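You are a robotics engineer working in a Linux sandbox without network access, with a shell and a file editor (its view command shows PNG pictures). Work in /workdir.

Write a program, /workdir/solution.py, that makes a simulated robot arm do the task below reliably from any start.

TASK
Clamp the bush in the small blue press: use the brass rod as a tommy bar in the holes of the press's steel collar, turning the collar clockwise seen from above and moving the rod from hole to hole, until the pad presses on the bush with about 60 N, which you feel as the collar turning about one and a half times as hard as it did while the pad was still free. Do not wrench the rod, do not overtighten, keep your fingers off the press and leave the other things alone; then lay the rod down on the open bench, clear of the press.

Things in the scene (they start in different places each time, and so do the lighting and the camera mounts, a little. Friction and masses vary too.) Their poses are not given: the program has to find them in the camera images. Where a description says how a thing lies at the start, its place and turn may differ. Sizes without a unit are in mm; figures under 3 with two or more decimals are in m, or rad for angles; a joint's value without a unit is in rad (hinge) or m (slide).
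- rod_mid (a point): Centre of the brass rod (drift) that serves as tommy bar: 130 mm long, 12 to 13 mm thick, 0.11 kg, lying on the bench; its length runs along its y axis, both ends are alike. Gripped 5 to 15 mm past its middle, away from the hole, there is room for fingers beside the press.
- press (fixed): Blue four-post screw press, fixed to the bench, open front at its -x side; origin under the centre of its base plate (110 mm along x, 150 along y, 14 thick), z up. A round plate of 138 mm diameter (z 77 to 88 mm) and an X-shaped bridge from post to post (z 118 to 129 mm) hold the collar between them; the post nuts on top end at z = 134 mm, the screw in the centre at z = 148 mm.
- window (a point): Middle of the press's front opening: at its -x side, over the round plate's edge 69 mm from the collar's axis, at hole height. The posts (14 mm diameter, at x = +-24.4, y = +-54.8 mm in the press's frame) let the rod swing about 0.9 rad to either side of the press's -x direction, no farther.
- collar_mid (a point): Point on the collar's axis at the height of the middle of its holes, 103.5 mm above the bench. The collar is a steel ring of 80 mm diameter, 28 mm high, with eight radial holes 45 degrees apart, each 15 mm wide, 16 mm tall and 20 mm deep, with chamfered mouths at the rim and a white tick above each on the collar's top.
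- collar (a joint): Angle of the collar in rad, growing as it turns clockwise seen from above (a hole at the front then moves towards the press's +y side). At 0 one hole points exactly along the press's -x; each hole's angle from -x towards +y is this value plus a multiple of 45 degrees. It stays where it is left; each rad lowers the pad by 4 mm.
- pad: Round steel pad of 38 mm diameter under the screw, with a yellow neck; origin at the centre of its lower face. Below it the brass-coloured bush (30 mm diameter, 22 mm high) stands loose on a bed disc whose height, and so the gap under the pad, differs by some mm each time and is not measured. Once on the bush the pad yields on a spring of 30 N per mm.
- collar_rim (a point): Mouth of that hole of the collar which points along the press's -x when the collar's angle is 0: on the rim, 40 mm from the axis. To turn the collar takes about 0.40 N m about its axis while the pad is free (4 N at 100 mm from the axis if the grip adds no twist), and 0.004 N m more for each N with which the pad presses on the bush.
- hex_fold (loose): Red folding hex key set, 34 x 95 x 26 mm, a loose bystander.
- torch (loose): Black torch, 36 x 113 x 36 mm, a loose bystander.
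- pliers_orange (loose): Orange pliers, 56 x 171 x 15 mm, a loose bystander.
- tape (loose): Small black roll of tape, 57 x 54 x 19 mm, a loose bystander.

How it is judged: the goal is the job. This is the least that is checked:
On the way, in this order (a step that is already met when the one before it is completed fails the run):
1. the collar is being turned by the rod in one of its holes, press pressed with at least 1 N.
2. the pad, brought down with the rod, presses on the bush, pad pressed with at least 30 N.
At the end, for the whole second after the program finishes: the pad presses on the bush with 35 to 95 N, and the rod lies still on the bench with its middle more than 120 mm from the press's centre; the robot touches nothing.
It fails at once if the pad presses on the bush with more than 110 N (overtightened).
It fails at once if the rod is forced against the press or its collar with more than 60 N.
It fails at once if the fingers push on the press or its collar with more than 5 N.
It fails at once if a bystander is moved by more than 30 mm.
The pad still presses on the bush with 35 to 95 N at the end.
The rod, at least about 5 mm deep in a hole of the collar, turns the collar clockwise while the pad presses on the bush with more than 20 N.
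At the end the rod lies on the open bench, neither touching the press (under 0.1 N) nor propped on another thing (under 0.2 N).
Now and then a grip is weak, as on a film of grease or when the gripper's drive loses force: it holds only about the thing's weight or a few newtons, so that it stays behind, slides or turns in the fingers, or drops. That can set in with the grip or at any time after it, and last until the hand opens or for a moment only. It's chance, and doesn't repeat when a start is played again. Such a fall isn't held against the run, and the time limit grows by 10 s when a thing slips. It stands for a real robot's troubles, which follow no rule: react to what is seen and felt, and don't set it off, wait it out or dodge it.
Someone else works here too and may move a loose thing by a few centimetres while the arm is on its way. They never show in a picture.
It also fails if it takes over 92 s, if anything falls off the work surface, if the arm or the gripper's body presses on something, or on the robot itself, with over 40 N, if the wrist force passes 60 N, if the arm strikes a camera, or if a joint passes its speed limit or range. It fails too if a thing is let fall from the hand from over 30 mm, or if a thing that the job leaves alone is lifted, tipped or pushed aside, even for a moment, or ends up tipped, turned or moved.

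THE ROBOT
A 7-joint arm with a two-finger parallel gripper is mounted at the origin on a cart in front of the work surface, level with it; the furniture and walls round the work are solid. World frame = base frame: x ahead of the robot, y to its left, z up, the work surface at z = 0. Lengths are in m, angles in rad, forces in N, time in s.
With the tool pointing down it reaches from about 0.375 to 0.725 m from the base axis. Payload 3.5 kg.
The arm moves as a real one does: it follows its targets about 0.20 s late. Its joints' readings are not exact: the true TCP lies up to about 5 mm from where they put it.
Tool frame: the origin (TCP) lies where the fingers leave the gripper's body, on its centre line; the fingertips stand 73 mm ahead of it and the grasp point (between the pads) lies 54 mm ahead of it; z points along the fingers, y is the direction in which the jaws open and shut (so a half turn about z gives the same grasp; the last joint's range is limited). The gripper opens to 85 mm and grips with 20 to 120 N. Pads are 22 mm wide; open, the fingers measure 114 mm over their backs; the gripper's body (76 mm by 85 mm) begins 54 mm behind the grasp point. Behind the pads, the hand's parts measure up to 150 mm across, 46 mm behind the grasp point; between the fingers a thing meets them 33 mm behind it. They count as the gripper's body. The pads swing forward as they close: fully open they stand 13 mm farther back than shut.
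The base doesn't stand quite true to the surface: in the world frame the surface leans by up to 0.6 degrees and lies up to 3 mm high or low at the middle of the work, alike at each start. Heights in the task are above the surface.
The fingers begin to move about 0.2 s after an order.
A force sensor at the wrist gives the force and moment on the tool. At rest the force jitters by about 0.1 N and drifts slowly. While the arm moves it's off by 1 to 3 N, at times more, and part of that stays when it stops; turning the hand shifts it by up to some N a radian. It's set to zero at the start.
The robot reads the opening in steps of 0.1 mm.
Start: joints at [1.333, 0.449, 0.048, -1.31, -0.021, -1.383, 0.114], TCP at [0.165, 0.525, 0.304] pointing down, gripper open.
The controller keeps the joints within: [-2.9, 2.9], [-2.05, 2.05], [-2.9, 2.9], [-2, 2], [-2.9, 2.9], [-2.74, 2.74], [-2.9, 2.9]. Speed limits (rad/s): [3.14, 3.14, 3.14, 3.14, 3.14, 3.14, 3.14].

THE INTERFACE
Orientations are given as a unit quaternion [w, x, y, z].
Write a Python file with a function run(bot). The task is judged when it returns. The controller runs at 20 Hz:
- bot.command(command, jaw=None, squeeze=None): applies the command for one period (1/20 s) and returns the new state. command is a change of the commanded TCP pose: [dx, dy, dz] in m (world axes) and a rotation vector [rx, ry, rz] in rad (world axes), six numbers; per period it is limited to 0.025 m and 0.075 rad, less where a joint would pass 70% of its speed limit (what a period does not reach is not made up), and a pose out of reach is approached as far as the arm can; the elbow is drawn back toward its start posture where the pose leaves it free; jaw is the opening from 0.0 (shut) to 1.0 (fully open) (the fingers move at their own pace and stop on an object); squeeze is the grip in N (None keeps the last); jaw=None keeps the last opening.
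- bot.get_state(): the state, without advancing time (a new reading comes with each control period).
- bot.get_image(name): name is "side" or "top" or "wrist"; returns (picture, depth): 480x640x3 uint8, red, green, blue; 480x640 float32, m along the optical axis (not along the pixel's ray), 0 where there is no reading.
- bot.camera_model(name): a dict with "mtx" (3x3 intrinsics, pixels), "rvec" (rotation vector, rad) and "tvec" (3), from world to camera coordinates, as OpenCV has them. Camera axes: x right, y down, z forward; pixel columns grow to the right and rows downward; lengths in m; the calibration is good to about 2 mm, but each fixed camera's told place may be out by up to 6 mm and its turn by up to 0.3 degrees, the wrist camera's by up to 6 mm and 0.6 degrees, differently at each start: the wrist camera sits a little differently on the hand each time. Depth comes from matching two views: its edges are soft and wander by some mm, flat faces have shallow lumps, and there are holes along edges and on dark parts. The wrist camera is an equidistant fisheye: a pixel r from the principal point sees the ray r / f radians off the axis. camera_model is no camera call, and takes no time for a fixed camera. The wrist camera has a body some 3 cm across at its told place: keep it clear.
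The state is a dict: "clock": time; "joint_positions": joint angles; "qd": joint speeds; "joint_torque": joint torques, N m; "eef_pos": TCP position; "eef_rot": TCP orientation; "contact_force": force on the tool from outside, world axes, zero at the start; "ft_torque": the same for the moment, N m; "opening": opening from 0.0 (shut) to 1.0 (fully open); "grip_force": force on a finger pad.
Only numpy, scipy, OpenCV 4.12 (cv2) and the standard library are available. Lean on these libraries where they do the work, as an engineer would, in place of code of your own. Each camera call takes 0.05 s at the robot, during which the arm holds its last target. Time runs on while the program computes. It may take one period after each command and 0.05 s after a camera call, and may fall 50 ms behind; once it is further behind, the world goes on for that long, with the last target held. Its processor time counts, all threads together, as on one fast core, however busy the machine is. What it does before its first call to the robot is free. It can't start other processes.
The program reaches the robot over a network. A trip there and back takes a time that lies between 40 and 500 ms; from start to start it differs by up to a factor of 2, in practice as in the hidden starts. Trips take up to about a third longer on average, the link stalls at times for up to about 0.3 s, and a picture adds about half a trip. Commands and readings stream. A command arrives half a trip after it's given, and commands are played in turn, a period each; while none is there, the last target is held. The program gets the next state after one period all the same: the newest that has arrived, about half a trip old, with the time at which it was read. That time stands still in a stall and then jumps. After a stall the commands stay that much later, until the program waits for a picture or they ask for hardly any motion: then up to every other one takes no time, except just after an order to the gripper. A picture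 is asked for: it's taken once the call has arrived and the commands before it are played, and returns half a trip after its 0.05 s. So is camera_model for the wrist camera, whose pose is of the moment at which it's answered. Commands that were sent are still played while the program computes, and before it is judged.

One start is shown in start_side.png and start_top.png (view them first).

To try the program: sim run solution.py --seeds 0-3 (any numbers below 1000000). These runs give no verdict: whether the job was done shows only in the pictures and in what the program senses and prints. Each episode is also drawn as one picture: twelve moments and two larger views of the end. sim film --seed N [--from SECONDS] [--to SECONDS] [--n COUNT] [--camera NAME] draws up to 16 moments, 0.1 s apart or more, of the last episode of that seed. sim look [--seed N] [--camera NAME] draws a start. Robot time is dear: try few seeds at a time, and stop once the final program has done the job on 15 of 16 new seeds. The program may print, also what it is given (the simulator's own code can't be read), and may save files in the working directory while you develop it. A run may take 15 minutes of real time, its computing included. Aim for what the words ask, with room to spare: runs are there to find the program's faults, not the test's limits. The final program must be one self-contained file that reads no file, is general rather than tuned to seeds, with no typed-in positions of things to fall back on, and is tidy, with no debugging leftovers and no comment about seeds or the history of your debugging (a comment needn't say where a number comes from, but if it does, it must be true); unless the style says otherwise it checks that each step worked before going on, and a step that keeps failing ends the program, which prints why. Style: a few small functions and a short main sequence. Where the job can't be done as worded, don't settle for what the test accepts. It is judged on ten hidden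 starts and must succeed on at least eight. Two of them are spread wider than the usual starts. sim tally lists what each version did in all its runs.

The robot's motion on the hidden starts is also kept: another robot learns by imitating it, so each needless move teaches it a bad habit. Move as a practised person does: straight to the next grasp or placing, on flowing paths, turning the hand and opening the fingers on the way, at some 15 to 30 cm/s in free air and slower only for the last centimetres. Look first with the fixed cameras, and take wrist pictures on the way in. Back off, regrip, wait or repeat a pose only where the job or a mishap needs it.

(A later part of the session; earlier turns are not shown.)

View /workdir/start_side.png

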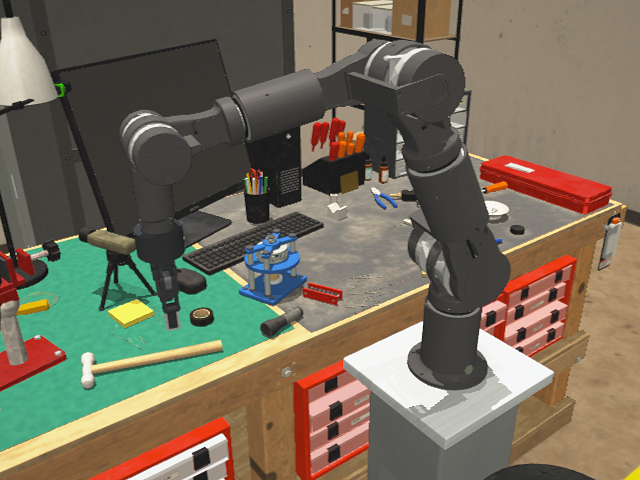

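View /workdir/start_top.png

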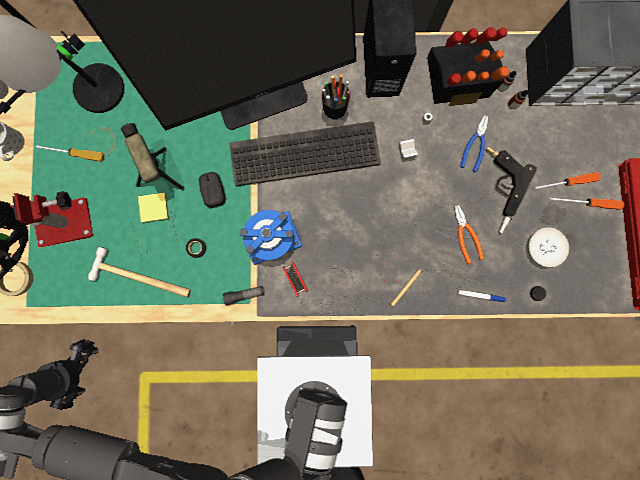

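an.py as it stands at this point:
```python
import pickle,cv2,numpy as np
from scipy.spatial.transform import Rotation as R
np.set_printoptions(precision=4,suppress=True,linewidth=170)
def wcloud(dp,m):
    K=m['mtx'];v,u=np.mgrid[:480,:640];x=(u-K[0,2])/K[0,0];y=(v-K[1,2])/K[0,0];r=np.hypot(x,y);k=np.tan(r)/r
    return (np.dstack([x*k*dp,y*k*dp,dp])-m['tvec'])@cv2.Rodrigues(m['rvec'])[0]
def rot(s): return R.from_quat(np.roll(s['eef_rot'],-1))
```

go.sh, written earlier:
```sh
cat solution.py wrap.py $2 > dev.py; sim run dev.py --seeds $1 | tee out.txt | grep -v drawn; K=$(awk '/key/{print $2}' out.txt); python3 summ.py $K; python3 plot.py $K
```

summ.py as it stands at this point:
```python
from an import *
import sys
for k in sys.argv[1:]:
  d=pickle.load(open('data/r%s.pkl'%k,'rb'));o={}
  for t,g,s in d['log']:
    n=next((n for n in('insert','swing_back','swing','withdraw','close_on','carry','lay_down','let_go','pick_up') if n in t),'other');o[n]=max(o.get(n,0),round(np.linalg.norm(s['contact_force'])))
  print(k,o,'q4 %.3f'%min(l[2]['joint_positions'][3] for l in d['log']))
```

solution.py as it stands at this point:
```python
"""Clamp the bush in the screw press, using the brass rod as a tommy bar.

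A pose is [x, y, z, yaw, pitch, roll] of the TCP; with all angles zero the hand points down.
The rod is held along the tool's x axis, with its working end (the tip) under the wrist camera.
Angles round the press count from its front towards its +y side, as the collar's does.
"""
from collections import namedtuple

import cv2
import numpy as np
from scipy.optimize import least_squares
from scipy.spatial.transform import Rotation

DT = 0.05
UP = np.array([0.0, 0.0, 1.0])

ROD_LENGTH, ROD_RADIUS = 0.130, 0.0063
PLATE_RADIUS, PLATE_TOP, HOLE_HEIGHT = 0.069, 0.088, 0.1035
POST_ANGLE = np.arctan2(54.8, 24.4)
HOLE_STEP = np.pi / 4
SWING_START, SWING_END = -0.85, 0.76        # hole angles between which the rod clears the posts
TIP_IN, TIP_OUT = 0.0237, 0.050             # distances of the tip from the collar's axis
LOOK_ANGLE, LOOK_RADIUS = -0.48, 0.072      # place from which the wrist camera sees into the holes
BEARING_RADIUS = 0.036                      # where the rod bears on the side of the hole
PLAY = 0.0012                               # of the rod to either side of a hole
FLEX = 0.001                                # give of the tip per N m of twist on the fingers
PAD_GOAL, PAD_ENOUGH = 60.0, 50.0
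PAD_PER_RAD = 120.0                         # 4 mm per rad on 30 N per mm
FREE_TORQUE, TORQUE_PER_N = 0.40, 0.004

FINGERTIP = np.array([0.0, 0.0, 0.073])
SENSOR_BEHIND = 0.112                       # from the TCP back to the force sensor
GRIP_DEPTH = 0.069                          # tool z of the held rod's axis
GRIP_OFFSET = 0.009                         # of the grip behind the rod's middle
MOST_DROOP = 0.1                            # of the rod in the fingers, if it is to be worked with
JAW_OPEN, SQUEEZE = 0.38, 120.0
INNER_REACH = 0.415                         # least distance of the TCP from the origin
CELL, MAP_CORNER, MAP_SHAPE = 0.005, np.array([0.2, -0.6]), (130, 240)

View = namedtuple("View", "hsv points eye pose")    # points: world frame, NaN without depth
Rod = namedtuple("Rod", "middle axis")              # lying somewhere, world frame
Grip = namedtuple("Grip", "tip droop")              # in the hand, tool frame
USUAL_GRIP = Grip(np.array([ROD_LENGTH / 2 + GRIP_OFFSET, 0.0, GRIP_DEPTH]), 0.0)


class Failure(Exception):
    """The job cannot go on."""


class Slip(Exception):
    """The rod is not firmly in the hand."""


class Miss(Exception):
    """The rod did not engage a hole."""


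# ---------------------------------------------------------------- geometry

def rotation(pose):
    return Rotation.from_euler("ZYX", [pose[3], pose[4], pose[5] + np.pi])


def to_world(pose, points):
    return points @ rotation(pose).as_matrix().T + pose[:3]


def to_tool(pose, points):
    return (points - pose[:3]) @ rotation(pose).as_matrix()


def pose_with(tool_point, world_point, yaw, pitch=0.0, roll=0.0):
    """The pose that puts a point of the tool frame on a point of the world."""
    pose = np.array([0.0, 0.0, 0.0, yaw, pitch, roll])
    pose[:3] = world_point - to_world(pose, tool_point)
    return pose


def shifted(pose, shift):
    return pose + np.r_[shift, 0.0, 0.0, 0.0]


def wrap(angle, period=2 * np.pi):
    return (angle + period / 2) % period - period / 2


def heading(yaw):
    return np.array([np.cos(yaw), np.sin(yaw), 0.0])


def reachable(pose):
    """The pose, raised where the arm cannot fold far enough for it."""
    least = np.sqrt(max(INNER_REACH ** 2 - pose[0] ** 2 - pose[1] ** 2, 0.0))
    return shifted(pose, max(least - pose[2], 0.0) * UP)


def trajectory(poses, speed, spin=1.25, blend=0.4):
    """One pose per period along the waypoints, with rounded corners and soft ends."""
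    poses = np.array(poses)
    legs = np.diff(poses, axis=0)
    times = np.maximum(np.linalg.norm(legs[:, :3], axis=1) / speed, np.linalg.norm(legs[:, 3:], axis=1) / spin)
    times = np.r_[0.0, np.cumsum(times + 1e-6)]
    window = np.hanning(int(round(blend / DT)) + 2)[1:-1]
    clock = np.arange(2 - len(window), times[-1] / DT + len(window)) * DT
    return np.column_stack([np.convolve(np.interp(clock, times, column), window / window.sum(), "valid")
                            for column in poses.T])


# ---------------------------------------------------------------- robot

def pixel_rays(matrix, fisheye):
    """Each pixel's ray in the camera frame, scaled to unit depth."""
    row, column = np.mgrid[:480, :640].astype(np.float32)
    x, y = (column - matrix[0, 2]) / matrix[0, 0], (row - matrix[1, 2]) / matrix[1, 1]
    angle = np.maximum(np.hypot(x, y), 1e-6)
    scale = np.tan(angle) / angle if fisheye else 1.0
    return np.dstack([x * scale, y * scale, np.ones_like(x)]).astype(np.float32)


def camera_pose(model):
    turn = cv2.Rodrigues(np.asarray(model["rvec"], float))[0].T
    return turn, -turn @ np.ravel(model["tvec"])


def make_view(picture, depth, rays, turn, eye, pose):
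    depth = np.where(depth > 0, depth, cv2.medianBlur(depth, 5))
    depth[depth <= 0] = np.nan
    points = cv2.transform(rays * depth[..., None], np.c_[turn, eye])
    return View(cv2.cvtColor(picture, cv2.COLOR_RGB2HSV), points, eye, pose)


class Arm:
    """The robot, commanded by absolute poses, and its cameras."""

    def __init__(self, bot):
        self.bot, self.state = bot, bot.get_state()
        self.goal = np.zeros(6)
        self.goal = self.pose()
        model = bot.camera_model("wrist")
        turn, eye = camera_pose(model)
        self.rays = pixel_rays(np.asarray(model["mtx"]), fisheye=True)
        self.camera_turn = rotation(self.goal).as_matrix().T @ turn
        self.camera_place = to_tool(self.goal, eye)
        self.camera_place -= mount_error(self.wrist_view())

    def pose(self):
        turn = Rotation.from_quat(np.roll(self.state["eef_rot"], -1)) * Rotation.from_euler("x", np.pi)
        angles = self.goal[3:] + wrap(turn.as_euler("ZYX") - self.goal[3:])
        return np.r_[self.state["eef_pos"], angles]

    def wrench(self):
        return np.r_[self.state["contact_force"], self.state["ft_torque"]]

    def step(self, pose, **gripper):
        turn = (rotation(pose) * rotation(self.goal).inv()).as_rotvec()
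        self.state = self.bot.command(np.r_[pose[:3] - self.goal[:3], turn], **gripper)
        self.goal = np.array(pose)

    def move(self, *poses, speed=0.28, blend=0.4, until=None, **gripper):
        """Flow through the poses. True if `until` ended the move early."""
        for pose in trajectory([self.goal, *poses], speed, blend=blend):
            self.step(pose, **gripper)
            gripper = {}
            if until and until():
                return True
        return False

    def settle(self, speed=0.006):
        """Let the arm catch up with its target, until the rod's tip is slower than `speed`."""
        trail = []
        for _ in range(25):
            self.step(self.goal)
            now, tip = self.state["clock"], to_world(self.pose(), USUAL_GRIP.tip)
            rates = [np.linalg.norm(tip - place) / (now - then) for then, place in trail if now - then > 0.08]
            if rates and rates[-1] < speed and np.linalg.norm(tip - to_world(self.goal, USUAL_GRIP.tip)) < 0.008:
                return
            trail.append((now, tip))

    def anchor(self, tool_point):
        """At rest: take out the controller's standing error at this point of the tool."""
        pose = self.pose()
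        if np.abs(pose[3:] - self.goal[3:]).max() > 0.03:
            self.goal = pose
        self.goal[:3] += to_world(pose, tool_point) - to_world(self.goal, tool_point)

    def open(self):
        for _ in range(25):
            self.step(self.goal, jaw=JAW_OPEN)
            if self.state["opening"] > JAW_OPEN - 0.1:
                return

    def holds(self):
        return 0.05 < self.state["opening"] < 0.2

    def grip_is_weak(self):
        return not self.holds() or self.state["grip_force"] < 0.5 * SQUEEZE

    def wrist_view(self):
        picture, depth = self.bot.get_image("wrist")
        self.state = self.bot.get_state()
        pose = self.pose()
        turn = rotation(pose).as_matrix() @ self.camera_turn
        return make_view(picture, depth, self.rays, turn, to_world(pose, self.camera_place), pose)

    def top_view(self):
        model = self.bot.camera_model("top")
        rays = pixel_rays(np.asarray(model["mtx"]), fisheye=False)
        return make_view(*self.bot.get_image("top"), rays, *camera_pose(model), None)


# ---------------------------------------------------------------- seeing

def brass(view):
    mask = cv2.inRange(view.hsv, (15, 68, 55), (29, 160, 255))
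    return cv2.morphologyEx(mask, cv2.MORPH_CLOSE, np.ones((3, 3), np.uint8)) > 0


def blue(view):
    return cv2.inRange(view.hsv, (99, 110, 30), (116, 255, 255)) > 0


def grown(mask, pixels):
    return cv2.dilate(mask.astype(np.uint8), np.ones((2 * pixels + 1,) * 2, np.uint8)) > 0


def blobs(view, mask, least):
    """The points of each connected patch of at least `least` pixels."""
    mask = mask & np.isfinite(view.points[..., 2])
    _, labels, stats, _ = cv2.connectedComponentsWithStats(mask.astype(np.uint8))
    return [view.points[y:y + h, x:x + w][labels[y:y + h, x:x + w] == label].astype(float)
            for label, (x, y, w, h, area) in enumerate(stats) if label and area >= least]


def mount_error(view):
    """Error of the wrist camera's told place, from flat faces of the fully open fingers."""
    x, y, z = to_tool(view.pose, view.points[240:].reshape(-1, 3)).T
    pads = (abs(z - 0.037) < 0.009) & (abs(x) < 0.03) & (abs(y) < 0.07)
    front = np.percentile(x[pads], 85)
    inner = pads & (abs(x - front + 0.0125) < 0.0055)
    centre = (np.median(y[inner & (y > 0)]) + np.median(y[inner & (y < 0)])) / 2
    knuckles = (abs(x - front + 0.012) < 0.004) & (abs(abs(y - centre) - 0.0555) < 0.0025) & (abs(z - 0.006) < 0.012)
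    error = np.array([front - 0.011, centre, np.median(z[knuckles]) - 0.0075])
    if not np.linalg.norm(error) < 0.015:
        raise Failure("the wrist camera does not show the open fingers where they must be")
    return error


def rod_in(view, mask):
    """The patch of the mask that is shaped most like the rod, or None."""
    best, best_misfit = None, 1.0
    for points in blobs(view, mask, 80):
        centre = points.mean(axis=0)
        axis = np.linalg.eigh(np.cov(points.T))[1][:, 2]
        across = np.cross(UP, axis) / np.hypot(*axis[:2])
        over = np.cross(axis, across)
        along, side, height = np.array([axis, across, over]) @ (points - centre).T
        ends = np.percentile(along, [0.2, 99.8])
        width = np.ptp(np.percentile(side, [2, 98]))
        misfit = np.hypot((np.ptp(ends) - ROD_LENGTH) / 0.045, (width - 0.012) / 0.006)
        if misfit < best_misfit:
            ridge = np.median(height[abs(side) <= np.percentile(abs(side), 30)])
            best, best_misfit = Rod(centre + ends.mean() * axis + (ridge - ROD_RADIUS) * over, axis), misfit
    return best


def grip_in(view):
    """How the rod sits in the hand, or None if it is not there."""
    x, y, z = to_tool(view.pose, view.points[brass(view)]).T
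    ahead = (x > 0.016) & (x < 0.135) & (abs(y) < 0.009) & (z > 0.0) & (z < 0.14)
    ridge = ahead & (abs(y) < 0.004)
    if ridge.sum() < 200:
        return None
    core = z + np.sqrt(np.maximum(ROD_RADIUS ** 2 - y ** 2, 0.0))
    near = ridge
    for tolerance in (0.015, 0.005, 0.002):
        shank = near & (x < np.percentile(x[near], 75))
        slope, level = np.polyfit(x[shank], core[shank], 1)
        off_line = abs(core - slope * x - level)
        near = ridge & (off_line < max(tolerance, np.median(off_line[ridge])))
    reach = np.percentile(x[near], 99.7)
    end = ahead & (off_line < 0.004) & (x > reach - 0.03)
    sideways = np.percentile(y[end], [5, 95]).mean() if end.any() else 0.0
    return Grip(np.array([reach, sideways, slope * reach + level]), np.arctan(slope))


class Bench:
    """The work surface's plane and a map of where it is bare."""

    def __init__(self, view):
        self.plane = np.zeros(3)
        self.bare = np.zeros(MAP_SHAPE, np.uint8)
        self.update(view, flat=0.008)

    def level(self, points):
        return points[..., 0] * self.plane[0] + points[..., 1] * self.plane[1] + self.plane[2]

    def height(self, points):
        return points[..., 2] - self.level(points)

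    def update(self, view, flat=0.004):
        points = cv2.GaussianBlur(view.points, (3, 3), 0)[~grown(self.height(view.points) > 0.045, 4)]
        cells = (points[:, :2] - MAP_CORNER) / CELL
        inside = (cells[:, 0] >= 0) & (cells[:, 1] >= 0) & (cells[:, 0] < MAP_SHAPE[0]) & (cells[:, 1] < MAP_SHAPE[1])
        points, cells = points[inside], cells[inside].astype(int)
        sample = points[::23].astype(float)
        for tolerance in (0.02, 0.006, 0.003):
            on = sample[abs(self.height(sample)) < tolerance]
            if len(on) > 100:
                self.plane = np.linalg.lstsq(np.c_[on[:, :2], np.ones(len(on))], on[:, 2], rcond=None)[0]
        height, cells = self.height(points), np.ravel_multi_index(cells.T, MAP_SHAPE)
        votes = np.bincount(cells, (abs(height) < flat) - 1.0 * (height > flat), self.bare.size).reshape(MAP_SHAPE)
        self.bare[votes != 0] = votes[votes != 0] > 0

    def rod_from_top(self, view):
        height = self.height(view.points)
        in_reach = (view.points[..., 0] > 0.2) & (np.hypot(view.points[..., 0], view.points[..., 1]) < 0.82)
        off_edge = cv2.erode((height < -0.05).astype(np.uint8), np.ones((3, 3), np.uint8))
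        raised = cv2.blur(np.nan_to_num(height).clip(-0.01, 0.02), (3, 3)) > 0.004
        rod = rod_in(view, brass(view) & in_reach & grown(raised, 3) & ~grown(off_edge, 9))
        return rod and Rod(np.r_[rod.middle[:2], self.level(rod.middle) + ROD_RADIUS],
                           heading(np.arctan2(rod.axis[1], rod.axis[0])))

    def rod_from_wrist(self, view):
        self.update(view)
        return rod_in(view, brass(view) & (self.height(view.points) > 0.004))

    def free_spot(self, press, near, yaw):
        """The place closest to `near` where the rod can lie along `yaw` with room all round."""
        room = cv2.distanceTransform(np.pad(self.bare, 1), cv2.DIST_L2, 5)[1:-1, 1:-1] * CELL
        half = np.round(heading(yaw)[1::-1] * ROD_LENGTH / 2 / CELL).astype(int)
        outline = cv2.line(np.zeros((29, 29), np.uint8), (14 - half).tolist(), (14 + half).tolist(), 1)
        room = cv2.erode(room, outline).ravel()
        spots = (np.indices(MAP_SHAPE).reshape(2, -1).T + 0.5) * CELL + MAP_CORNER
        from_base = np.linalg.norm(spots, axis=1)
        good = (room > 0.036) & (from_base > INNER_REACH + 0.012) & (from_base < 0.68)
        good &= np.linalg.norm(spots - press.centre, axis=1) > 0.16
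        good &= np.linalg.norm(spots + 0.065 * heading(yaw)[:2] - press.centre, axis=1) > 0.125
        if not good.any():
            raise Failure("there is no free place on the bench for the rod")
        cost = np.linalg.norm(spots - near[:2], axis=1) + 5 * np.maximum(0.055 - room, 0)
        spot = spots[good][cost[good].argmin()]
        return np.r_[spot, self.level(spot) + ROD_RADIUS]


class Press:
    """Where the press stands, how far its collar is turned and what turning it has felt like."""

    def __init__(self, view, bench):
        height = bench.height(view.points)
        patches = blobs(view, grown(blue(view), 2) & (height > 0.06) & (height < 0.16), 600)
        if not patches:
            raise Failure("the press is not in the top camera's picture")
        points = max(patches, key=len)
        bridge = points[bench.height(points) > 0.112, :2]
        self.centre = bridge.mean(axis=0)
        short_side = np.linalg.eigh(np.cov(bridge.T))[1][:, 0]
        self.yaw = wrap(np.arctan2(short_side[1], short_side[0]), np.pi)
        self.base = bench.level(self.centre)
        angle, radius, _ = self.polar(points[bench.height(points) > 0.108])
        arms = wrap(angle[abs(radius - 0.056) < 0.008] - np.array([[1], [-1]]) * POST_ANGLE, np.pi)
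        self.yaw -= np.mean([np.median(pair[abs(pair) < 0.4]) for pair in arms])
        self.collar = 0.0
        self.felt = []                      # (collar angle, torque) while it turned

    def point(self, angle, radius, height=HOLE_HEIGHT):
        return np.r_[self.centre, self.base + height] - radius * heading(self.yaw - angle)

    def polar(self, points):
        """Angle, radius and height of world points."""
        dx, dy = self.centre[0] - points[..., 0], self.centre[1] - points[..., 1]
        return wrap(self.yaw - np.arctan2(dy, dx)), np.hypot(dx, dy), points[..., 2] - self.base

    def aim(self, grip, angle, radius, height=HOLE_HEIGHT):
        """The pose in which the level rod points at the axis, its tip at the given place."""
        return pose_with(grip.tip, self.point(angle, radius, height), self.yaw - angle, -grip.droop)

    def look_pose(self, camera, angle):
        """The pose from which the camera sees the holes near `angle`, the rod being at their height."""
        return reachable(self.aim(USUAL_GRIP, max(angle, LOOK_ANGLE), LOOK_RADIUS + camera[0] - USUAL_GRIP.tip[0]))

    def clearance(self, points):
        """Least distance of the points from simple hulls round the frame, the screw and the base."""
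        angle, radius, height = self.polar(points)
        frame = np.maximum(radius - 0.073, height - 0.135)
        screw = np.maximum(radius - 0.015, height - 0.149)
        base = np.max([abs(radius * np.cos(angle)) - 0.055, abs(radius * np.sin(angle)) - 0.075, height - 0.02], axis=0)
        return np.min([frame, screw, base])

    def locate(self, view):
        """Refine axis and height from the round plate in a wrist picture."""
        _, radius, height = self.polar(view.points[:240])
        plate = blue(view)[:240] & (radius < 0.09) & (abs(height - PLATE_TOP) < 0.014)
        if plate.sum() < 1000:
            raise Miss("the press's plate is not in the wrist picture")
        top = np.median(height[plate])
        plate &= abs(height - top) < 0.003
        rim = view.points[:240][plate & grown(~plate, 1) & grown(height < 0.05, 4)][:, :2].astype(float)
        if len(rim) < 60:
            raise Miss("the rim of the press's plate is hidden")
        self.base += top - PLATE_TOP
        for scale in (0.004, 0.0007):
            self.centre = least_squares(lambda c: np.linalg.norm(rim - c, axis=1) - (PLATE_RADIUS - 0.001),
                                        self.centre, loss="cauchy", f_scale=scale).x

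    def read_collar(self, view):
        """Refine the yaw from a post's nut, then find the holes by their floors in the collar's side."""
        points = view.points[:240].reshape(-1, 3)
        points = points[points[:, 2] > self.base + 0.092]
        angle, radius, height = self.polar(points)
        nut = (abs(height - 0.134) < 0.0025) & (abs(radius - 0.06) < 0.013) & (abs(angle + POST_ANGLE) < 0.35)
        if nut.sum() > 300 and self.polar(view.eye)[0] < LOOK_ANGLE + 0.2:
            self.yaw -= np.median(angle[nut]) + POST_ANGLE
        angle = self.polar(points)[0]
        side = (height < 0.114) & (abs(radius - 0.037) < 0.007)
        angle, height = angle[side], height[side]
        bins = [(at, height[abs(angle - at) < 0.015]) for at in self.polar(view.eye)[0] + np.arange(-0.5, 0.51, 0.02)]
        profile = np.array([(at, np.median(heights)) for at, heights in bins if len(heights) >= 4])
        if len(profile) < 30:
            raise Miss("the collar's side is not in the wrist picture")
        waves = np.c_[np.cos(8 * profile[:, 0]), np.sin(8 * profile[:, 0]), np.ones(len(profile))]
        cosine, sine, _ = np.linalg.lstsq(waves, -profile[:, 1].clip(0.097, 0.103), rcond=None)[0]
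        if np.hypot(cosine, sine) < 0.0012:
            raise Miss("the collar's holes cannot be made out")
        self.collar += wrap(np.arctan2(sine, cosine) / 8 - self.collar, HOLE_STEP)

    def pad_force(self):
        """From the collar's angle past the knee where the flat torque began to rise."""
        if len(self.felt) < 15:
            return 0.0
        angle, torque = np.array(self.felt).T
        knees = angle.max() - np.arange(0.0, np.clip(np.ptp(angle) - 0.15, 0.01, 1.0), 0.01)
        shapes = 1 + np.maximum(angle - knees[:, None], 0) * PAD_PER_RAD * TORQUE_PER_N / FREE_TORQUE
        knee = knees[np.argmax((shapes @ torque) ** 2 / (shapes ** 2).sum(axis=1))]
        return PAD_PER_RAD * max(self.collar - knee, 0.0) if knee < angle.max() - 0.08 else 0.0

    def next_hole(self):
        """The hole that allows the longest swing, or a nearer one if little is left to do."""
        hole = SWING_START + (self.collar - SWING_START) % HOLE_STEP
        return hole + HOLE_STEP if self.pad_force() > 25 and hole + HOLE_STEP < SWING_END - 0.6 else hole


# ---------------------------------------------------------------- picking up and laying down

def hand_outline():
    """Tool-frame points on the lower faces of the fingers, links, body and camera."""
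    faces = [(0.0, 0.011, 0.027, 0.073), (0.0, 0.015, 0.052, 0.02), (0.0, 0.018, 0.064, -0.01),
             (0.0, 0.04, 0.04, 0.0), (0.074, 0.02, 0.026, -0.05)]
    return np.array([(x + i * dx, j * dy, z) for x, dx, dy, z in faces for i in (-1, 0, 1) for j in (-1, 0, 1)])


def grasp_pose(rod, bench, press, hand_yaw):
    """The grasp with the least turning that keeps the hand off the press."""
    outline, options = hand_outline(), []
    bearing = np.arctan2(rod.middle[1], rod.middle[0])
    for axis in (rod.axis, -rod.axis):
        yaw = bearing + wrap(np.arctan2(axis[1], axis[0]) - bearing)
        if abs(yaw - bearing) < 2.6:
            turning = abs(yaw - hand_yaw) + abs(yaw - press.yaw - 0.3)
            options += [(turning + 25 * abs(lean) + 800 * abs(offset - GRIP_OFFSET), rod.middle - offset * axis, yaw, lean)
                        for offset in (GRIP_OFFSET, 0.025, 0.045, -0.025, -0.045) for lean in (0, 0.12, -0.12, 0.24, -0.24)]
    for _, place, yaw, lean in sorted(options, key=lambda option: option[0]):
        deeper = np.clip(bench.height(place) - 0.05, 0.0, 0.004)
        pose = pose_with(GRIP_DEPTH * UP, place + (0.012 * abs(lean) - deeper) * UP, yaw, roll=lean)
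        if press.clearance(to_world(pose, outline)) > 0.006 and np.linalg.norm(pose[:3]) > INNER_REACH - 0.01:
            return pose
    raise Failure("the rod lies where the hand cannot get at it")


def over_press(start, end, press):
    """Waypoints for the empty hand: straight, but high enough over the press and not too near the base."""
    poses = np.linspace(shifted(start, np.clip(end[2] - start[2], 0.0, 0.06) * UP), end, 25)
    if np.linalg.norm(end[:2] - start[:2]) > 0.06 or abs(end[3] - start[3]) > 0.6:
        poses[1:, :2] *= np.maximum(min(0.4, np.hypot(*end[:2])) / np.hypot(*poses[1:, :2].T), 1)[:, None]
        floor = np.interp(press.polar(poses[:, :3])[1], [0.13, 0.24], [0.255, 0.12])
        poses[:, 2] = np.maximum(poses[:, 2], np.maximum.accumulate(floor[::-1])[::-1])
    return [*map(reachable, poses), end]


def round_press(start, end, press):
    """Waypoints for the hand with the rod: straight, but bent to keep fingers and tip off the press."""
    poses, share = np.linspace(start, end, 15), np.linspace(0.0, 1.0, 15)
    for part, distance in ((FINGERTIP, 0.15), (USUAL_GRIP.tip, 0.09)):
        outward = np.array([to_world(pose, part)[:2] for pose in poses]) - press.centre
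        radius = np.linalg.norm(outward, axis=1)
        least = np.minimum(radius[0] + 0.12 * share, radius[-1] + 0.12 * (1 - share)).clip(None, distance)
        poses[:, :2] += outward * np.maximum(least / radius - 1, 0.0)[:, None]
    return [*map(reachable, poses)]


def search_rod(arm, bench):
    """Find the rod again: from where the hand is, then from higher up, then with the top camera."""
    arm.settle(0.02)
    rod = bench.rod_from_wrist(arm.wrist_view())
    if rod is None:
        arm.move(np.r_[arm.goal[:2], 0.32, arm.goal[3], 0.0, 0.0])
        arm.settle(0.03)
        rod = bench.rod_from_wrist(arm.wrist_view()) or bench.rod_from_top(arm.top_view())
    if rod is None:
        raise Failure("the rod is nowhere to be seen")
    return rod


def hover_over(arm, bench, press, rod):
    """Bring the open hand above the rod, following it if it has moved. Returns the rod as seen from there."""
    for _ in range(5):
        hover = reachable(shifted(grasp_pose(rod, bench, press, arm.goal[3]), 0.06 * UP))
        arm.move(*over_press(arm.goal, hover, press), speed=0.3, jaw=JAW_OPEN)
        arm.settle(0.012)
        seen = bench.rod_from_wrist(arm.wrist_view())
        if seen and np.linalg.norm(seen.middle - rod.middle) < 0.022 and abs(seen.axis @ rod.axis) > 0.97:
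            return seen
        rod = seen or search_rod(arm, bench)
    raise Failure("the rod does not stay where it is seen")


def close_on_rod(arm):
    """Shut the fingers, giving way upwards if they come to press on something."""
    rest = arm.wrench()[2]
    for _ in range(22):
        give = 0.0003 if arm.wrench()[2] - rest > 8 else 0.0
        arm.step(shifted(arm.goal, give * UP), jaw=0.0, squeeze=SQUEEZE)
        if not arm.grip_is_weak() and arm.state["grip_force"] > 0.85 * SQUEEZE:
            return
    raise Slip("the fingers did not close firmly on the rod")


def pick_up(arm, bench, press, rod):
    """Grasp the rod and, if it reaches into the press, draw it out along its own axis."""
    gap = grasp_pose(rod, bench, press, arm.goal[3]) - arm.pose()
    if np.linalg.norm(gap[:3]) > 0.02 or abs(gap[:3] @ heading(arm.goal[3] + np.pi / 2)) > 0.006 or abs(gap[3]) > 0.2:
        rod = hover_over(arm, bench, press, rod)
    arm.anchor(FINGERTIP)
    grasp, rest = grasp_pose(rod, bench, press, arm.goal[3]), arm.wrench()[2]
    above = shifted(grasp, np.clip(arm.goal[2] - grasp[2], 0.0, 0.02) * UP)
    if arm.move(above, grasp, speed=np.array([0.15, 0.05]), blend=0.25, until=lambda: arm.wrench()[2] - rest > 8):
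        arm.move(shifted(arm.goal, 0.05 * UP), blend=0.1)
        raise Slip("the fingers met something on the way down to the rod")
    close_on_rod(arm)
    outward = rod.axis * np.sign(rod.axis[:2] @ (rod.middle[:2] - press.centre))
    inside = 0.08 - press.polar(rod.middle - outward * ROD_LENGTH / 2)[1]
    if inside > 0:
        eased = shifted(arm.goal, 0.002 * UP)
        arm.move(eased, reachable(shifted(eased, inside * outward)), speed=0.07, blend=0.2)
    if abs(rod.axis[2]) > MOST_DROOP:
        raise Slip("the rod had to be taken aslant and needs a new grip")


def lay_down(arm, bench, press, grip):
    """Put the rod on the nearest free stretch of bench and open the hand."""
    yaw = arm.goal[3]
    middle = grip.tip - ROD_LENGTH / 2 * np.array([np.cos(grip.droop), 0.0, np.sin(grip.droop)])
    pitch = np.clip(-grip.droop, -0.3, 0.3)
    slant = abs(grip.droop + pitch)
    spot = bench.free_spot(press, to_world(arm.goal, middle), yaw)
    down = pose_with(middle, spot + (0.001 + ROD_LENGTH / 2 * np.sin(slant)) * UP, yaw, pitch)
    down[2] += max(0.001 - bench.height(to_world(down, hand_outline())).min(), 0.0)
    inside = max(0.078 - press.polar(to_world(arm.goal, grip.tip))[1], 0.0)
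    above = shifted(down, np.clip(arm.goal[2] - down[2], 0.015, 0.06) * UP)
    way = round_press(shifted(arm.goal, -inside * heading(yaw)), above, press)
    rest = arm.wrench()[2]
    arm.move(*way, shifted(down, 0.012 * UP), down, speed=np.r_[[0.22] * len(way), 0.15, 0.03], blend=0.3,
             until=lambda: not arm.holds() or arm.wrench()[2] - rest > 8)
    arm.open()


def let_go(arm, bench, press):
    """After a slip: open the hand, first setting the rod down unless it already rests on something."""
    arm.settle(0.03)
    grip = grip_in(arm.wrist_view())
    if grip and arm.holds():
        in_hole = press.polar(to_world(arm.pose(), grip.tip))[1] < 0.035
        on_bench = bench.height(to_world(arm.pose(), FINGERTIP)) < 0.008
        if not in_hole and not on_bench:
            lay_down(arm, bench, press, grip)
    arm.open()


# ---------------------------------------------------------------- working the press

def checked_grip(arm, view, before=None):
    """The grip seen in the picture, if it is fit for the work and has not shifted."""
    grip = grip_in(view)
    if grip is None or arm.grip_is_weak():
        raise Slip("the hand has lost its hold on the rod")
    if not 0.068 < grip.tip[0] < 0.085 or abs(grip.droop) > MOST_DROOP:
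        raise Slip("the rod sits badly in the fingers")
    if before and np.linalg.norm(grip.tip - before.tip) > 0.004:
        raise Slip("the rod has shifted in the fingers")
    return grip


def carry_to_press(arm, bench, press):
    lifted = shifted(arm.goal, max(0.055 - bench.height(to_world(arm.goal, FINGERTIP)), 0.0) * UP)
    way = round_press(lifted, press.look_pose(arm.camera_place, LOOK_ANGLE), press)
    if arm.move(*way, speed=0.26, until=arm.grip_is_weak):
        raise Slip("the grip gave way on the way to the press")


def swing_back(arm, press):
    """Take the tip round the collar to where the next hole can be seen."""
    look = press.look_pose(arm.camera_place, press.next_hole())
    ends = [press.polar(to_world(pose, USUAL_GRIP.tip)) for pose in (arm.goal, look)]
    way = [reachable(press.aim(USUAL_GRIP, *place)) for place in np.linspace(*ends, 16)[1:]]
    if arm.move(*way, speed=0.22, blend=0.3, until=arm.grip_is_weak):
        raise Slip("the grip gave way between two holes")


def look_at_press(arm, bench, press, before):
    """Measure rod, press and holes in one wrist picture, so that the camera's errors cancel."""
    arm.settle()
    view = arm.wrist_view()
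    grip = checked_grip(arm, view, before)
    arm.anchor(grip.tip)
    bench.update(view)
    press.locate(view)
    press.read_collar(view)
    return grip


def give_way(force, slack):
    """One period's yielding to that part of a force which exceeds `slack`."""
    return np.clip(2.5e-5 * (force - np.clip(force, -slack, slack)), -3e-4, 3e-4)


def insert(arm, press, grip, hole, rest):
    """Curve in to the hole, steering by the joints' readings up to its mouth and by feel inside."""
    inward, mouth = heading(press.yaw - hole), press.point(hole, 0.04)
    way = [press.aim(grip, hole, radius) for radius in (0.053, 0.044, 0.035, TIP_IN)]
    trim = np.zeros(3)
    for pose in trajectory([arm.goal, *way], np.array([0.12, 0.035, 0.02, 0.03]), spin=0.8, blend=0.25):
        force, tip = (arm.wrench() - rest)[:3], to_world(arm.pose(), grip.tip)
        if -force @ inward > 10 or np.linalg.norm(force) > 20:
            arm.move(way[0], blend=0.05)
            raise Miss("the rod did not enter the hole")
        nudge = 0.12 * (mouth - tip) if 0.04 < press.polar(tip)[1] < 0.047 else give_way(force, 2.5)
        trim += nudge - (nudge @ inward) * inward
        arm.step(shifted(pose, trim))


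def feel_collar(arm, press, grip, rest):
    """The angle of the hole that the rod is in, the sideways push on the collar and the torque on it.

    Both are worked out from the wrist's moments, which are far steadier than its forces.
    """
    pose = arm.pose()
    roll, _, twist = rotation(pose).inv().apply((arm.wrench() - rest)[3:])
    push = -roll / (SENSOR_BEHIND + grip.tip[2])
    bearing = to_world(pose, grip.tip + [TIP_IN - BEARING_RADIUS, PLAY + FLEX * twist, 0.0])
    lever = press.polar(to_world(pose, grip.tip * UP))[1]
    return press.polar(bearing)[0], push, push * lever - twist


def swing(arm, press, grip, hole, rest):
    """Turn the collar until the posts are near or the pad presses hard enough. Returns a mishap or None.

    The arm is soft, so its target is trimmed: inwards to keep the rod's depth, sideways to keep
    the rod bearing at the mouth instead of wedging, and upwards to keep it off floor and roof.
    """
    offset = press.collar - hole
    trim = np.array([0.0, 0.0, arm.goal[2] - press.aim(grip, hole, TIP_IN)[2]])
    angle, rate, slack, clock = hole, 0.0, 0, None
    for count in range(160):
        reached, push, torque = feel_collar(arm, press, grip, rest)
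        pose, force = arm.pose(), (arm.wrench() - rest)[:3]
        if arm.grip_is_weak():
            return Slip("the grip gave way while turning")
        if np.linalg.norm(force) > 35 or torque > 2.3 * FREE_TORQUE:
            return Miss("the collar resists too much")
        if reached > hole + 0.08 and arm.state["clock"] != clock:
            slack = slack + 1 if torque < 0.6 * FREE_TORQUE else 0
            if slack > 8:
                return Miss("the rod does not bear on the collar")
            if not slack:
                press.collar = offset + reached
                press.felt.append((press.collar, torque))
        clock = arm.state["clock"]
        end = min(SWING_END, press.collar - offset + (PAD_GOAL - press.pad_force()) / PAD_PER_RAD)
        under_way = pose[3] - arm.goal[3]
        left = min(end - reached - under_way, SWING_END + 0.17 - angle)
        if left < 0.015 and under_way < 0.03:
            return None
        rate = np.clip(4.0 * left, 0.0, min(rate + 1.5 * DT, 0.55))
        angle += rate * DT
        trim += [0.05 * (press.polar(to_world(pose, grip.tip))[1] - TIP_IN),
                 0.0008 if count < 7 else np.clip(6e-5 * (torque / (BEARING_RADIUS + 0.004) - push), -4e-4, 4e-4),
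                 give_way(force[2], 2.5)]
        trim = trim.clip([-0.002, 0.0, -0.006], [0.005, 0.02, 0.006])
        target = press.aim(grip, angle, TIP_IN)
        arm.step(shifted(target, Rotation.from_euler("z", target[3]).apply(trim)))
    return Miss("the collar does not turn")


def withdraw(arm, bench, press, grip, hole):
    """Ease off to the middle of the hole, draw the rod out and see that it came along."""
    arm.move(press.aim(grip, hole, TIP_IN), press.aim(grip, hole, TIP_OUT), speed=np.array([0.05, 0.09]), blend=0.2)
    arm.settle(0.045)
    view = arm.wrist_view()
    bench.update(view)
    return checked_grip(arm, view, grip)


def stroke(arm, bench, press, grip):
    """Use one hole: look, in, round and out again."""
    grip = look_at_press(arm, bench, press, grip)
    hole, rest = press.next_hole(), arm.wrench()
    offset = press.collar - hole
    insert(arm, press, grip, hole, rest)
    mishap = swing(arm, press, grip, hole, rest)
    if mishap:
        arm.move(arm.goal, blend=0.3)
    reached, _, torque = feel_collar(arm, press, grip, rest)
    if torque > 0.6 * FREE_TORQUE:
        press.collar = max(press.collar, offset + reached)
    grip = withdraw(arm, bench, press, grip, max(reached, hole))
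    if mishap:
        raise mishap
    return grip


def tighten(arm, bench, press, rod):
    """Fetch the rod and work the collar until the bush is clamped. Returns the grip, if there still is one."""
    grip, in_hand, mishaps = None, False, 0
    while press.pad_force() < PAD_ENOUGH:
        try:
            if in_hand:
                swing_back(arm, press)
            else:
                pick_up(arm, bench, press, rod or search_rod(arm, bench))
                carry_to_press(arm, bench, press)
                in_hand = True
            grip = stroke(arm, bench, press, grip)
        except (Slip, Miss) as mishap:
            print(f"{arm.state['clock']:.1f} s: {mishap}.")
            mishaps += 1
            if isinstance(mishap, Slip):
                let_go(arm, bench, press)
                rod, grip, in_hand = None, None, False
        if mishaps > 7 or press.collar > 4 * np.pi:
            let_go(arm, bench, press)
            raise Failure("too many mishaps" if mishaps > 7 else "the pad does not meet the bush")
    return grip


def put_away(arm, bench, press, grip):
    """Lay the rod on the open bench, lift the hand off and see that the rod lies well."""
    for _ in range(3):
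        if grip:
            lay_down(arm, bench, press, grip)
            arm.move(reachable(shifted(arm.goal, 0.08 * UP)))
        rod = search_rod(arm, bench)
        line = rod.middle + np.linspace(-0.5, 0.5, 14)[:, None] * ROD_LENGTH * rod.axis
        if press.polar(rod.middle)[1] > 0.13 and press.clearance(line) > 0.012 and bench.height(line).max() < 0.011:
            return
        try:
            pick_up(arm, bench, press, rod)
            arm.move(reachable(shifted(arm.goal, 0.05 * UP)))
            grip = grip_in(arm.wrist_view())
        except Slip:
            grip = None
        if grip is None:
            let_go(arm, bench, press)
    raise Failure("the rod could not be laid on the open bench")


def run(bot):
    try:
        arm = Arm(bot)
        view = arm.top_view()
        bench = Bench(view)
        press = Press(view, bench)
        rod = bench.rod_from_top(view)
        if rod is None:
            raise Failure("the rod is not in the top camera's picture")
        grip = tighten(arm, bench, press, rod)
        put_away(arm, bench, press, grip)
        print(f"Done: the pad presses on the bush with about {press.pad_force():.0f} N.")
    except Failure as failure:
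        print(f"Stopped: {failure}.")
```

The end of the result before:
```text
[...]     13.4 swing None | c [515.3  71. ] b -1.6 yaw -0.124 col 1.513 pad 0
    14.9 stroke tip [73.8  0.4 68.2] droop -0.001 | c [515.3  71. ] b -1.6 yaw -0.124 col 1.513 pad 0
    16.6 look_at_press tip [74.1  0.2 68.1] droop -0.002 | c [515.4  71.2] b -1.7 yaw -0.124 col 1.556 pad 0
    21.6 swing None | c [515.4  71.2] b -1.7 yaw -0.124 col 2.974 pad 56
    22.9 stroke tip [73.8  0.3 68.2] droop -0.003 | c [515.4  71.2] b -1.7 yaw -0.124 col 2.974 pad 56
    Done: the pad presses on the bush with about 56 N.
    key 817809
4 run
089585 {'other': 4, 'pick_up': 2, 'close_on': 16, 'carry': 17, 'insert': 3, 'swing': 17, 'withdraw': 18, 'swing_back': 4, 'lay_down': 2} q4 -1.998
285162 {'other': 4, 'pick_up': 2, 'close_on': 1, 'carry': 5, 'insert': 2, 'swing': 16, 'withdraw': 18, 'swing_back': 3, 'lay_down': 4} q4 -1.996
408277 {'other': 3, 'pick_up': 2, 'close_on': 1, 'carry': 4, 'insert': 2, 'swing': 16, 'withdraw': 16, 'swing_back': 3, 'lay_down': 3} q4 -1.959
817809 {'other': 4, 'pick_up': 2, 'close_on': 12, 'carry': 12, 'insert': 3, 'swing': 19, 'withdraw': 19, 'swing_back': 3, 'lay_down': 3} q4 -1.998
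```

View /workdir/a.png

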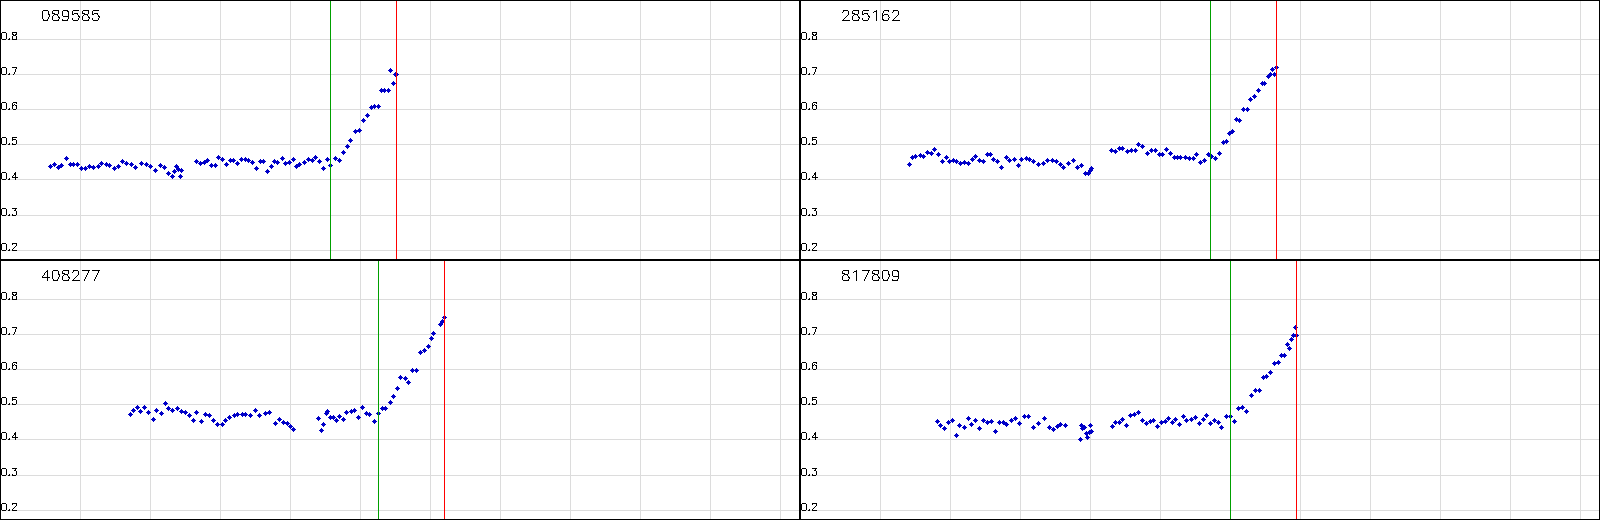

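```bash
cd /workdir; python3 -c "
from an import *
for k in '089585 285162 817809 967187 948348'.split():
  d=pickle.load(open('data/r%s.pkl'%k,'rb'))
  for t,g,s in [l for l in d['log'] if l[2]['joint_positions'][3]<-1.97][::7]:print(k,t[-20:],round(s['clock'],1),np.linalg.norm(s['eef_pos']).round(3),s['eef_pos'],s['joint_positions'][2:5])
"
cat > faults.py <<'E'
MODE=int(open('mode.txt').read())
VERB=False
_st={}
def FAULT(s,tag,k):
    key={0:'f/swing',1:'swing_back',2:'carry',3:'f/swing',4:'lay_down',5:'withdraw',6:'insert'}[MODE]
    n={0:30,1:16,2:25,3:int(open('n.txt').read()),4:8,5:7,6:8}[MODE]
    if tag.endswith(key) or (key!='f/swing' and key in tag): _st['n']=_st.get('n',0)+1
    if _st.get('n',0)>=n and 'on' not in _st:
        _st['on']=0; print('inject',s.b.get_state()['clock']); return dict(jaw=.2)
    if _st.get('on',99)<8:
        _st['on']+=1
        if 'jaw' in k: _st['on']=99
        elif _st['on']==8: return dict(jaw=0.)
    return k
E
echo 0 > n.txt; for m in 0 1; do echo $m > mode.txt; bash go.sh $((30+m)) faults.py; done; ls -t pics | head -2
```

```text
089585 /carry_to_press/move 8.5 0.432 [ 0.3927 -0.0656  0.168 ] [-0.101  -1.9778  0.0299]
089585 /carry_to_press/move 8.8 0.418 [0.3762 0.0143 0.182 ] [-0.229  -1.9949  0.0637]
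089585 look_at_press/settle 9.2 0.415 [0.3704 0.0315 0.1849] [-0.2529 -1.9972  0.0689]
089585 f/stroke/insert 9.7 0.415 [0.3696 0.0324 0.1849] [-0.2548 -1.9977  0.07  ]
089585 f/stroke/insert 10.0 0.417 [0.3744 0.0509 0.1763] [-0.253  -1.9824  0.0798]
089585 hten/swing_back/move 15.9 0.415 [0.3654 0.0821 0.1795] [-0.2841 -1.9865  0.0842]
089585 look_at_press/settle 16.2 0.414 [0.3731 0.0401 0.1752] [-0.287  -1.9899  0.0923]
089585 look_at_press/settle 16.6 0.414 [0.3745 0.0378 0.1729] [-0.2854 -1.99    0.0954]
089585 f/stroke/insert 17.1 0.418 [0.379  0.037  0.1714] [-0.2761 -1.98    0.0963]
285162 /carry_to_press/move 7.7 0.439 [ 0.4006 -0.0495  0.1724] [-0.0193 -1.9713  0.0001]
285162 look_at_press/settle 8.1 0.424 [ 0.3851 -0.01    0.1778] [-0.1272 -1.9934  0.0342]
285162 f/stroke/insert 8.6 0.423 [ 0.3835 -0.0081  0.1773] [-0.1397 -1.996   0.0389]
285162 f/stroke/insert 8.9 0.431 [ 0.3935 -0.0159  0.174 ] [-0.1301 -1.9715  0.0393]
285162 look_at_press/settle 15.7 0.419 [0.3822 0.0039 0.1712] [-0.21   -1.9898  0.065 ]
285162 f/stroke/insert 16.2 0.419 [ 0.3822 -0.009   0.1712] [-0.2125 -1.9905  0.0684]
285162 f/stroke/insert 16.5 0.425 [ 0.3884 -0.0147  0.1713] [-0.2033 -1.9739  0.069 ]
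817809 /carry_to_press/move 8.2 0.434 [ 0.3984 -0.0492  0.165 ] [-0.0841 -1.9748  0.0237]
817809 look_at_press/settle 8.5 0.415 [0.3768 0.0068 0.1749] [-0.2354 -1.9969  0.0713]
817809 f/stroke/insert 9.0 0.414 [0.3742 0.0121 0.1758] [-0.2573 -1.9983  0.0789]
817809 f/stroke/insert 9.3 0.42 [0.3825 0.0162 0.1738] [-0.2527 -1.9776  0.0834]
817809 look_at_press/settle 16.2 0.414 [0.3749 0.0319 0.1737] [-0.264  -1.9916  0.0824]
817809 f/stroke/insert 16.7 0.415 [0.3762 0.0199 0.1731] [-0.2686 -1.9926  0.0875]
817809 f/stroke/insert 17.0 0.421 [0.384  0.0141 0.1712] [-0.2572 -1.9751  0.0885]
967187 /approach_press/move 8.0 0.42 [ 0.3657 -0.1132  0.1718] [-0.2747 -1.9757  0.0933]
967187 /approach_press/move 8.3 0.415 [ 0.3558 -0.037   0.2112] [-0.309  -1.9896  0.0561]
967187 look_at_press/settle 8.7 0.415 [0.3476 0.0145 0.227 ] [-0.3073 -1.9923  0.0366]
967187 stroke/line_up/move 9.2 0.415 [0.3461 0.0204 0.228 ] [-0.3056 -1.9932  0.0345]
967187 stroke/line_up/move 9.5 0.414 [0.3599 0.0271 0.2035] [-0.2942 -1.9863  0.0614]
967187 look_at_press/settle 9.9 0.419 [0.3799 0.0325 0.1738] [-0.2791 -1.9715  0.0933]
967187 stroke/line_up/move 16.9 0.422 [0.3846 0.0366 0.1708] [-0.1748 -1.985   0.0536]
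967187 look_at_press/settle 17.2 0.427 [ 0.3916 -0.0086  0.1711] [-0.1537 -1.9752  0.0493]
948348 t_away/lay_down/move 23.3 0.416 [ 0.3673 -0.0107  0.1944] [-0.3891 -1.9721  0.0972]
948348 t_away/lay_down/move 23.7 0.412 [ 0.3526 -0.0736  0.2008] [-0.4441 -1.9734  0.107 ]
seed 30: ran (35.45 s, 0.07 s of it while the program computed)
  peaks (forces smoothed over 0.04 s; joint_speed as a share of its limit): {'wrist_N': 17.75, 'joint_speed': 0.52}
  printed:
    inject 11.5083
    13.1 s: the grip gave way while turning.
    24.2 stroke tip [71.5  0.1 68.6] droop -0.011 | c [531.1 -83.8] b 0.4 yaw -0.031 col 2.306 pad 0
    30.8 stroke tip [71.5 -0.2 68.5] droop -0.013 | c [531.3 -83.4] b 0.1 yaw -0.026 col 2.907 pad 56
    Done: the pad presses on the bush with about 56 N.
    key 928339
1 run
928339 {'other': 8, 'pick_up': 2, 'close_on': 13, 'carry': 11, 'insert': 3, 'swing': 17, 'withdraw': 19, 'let_go': 2, 'lay_down': 5, 'swing_back': 3} q4 -1.978
seed 31: ran (44.01 s)
  peaks (forces smoothed over 0.04 s; joint_speed as a share of its limit): {'wrist_N': 23.28, 'joint_speed': 0.47}; upsets: ['rod was moved 18 mm at 3.0 s']
  printed:
    6.2 s: the grip gave way on the way to the press.
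    9.9 s: the grip gave way on the way to the press.
    15.9 s: the rod sits badly in the fingers.
    19.3 s: the grip gave way on the way to the press.
    24.5 s: the rod sits badly in the fingers.
    29.9 s: the rod sits badly in the fingers.
    35.6 s: the rod sits badly in the fingers.
    40.1 s: the rod sits badly in the fingers.
    Stopped: too many mishaps.
    key 085412
1 run
085412 {'other': 3, 'pick_up': 2, 'close_on': 24, 'carry': 24, 'let_go': 4, 'lay_down': 6} q4 -1.971
film_14_31.png
film_13_30.png
```

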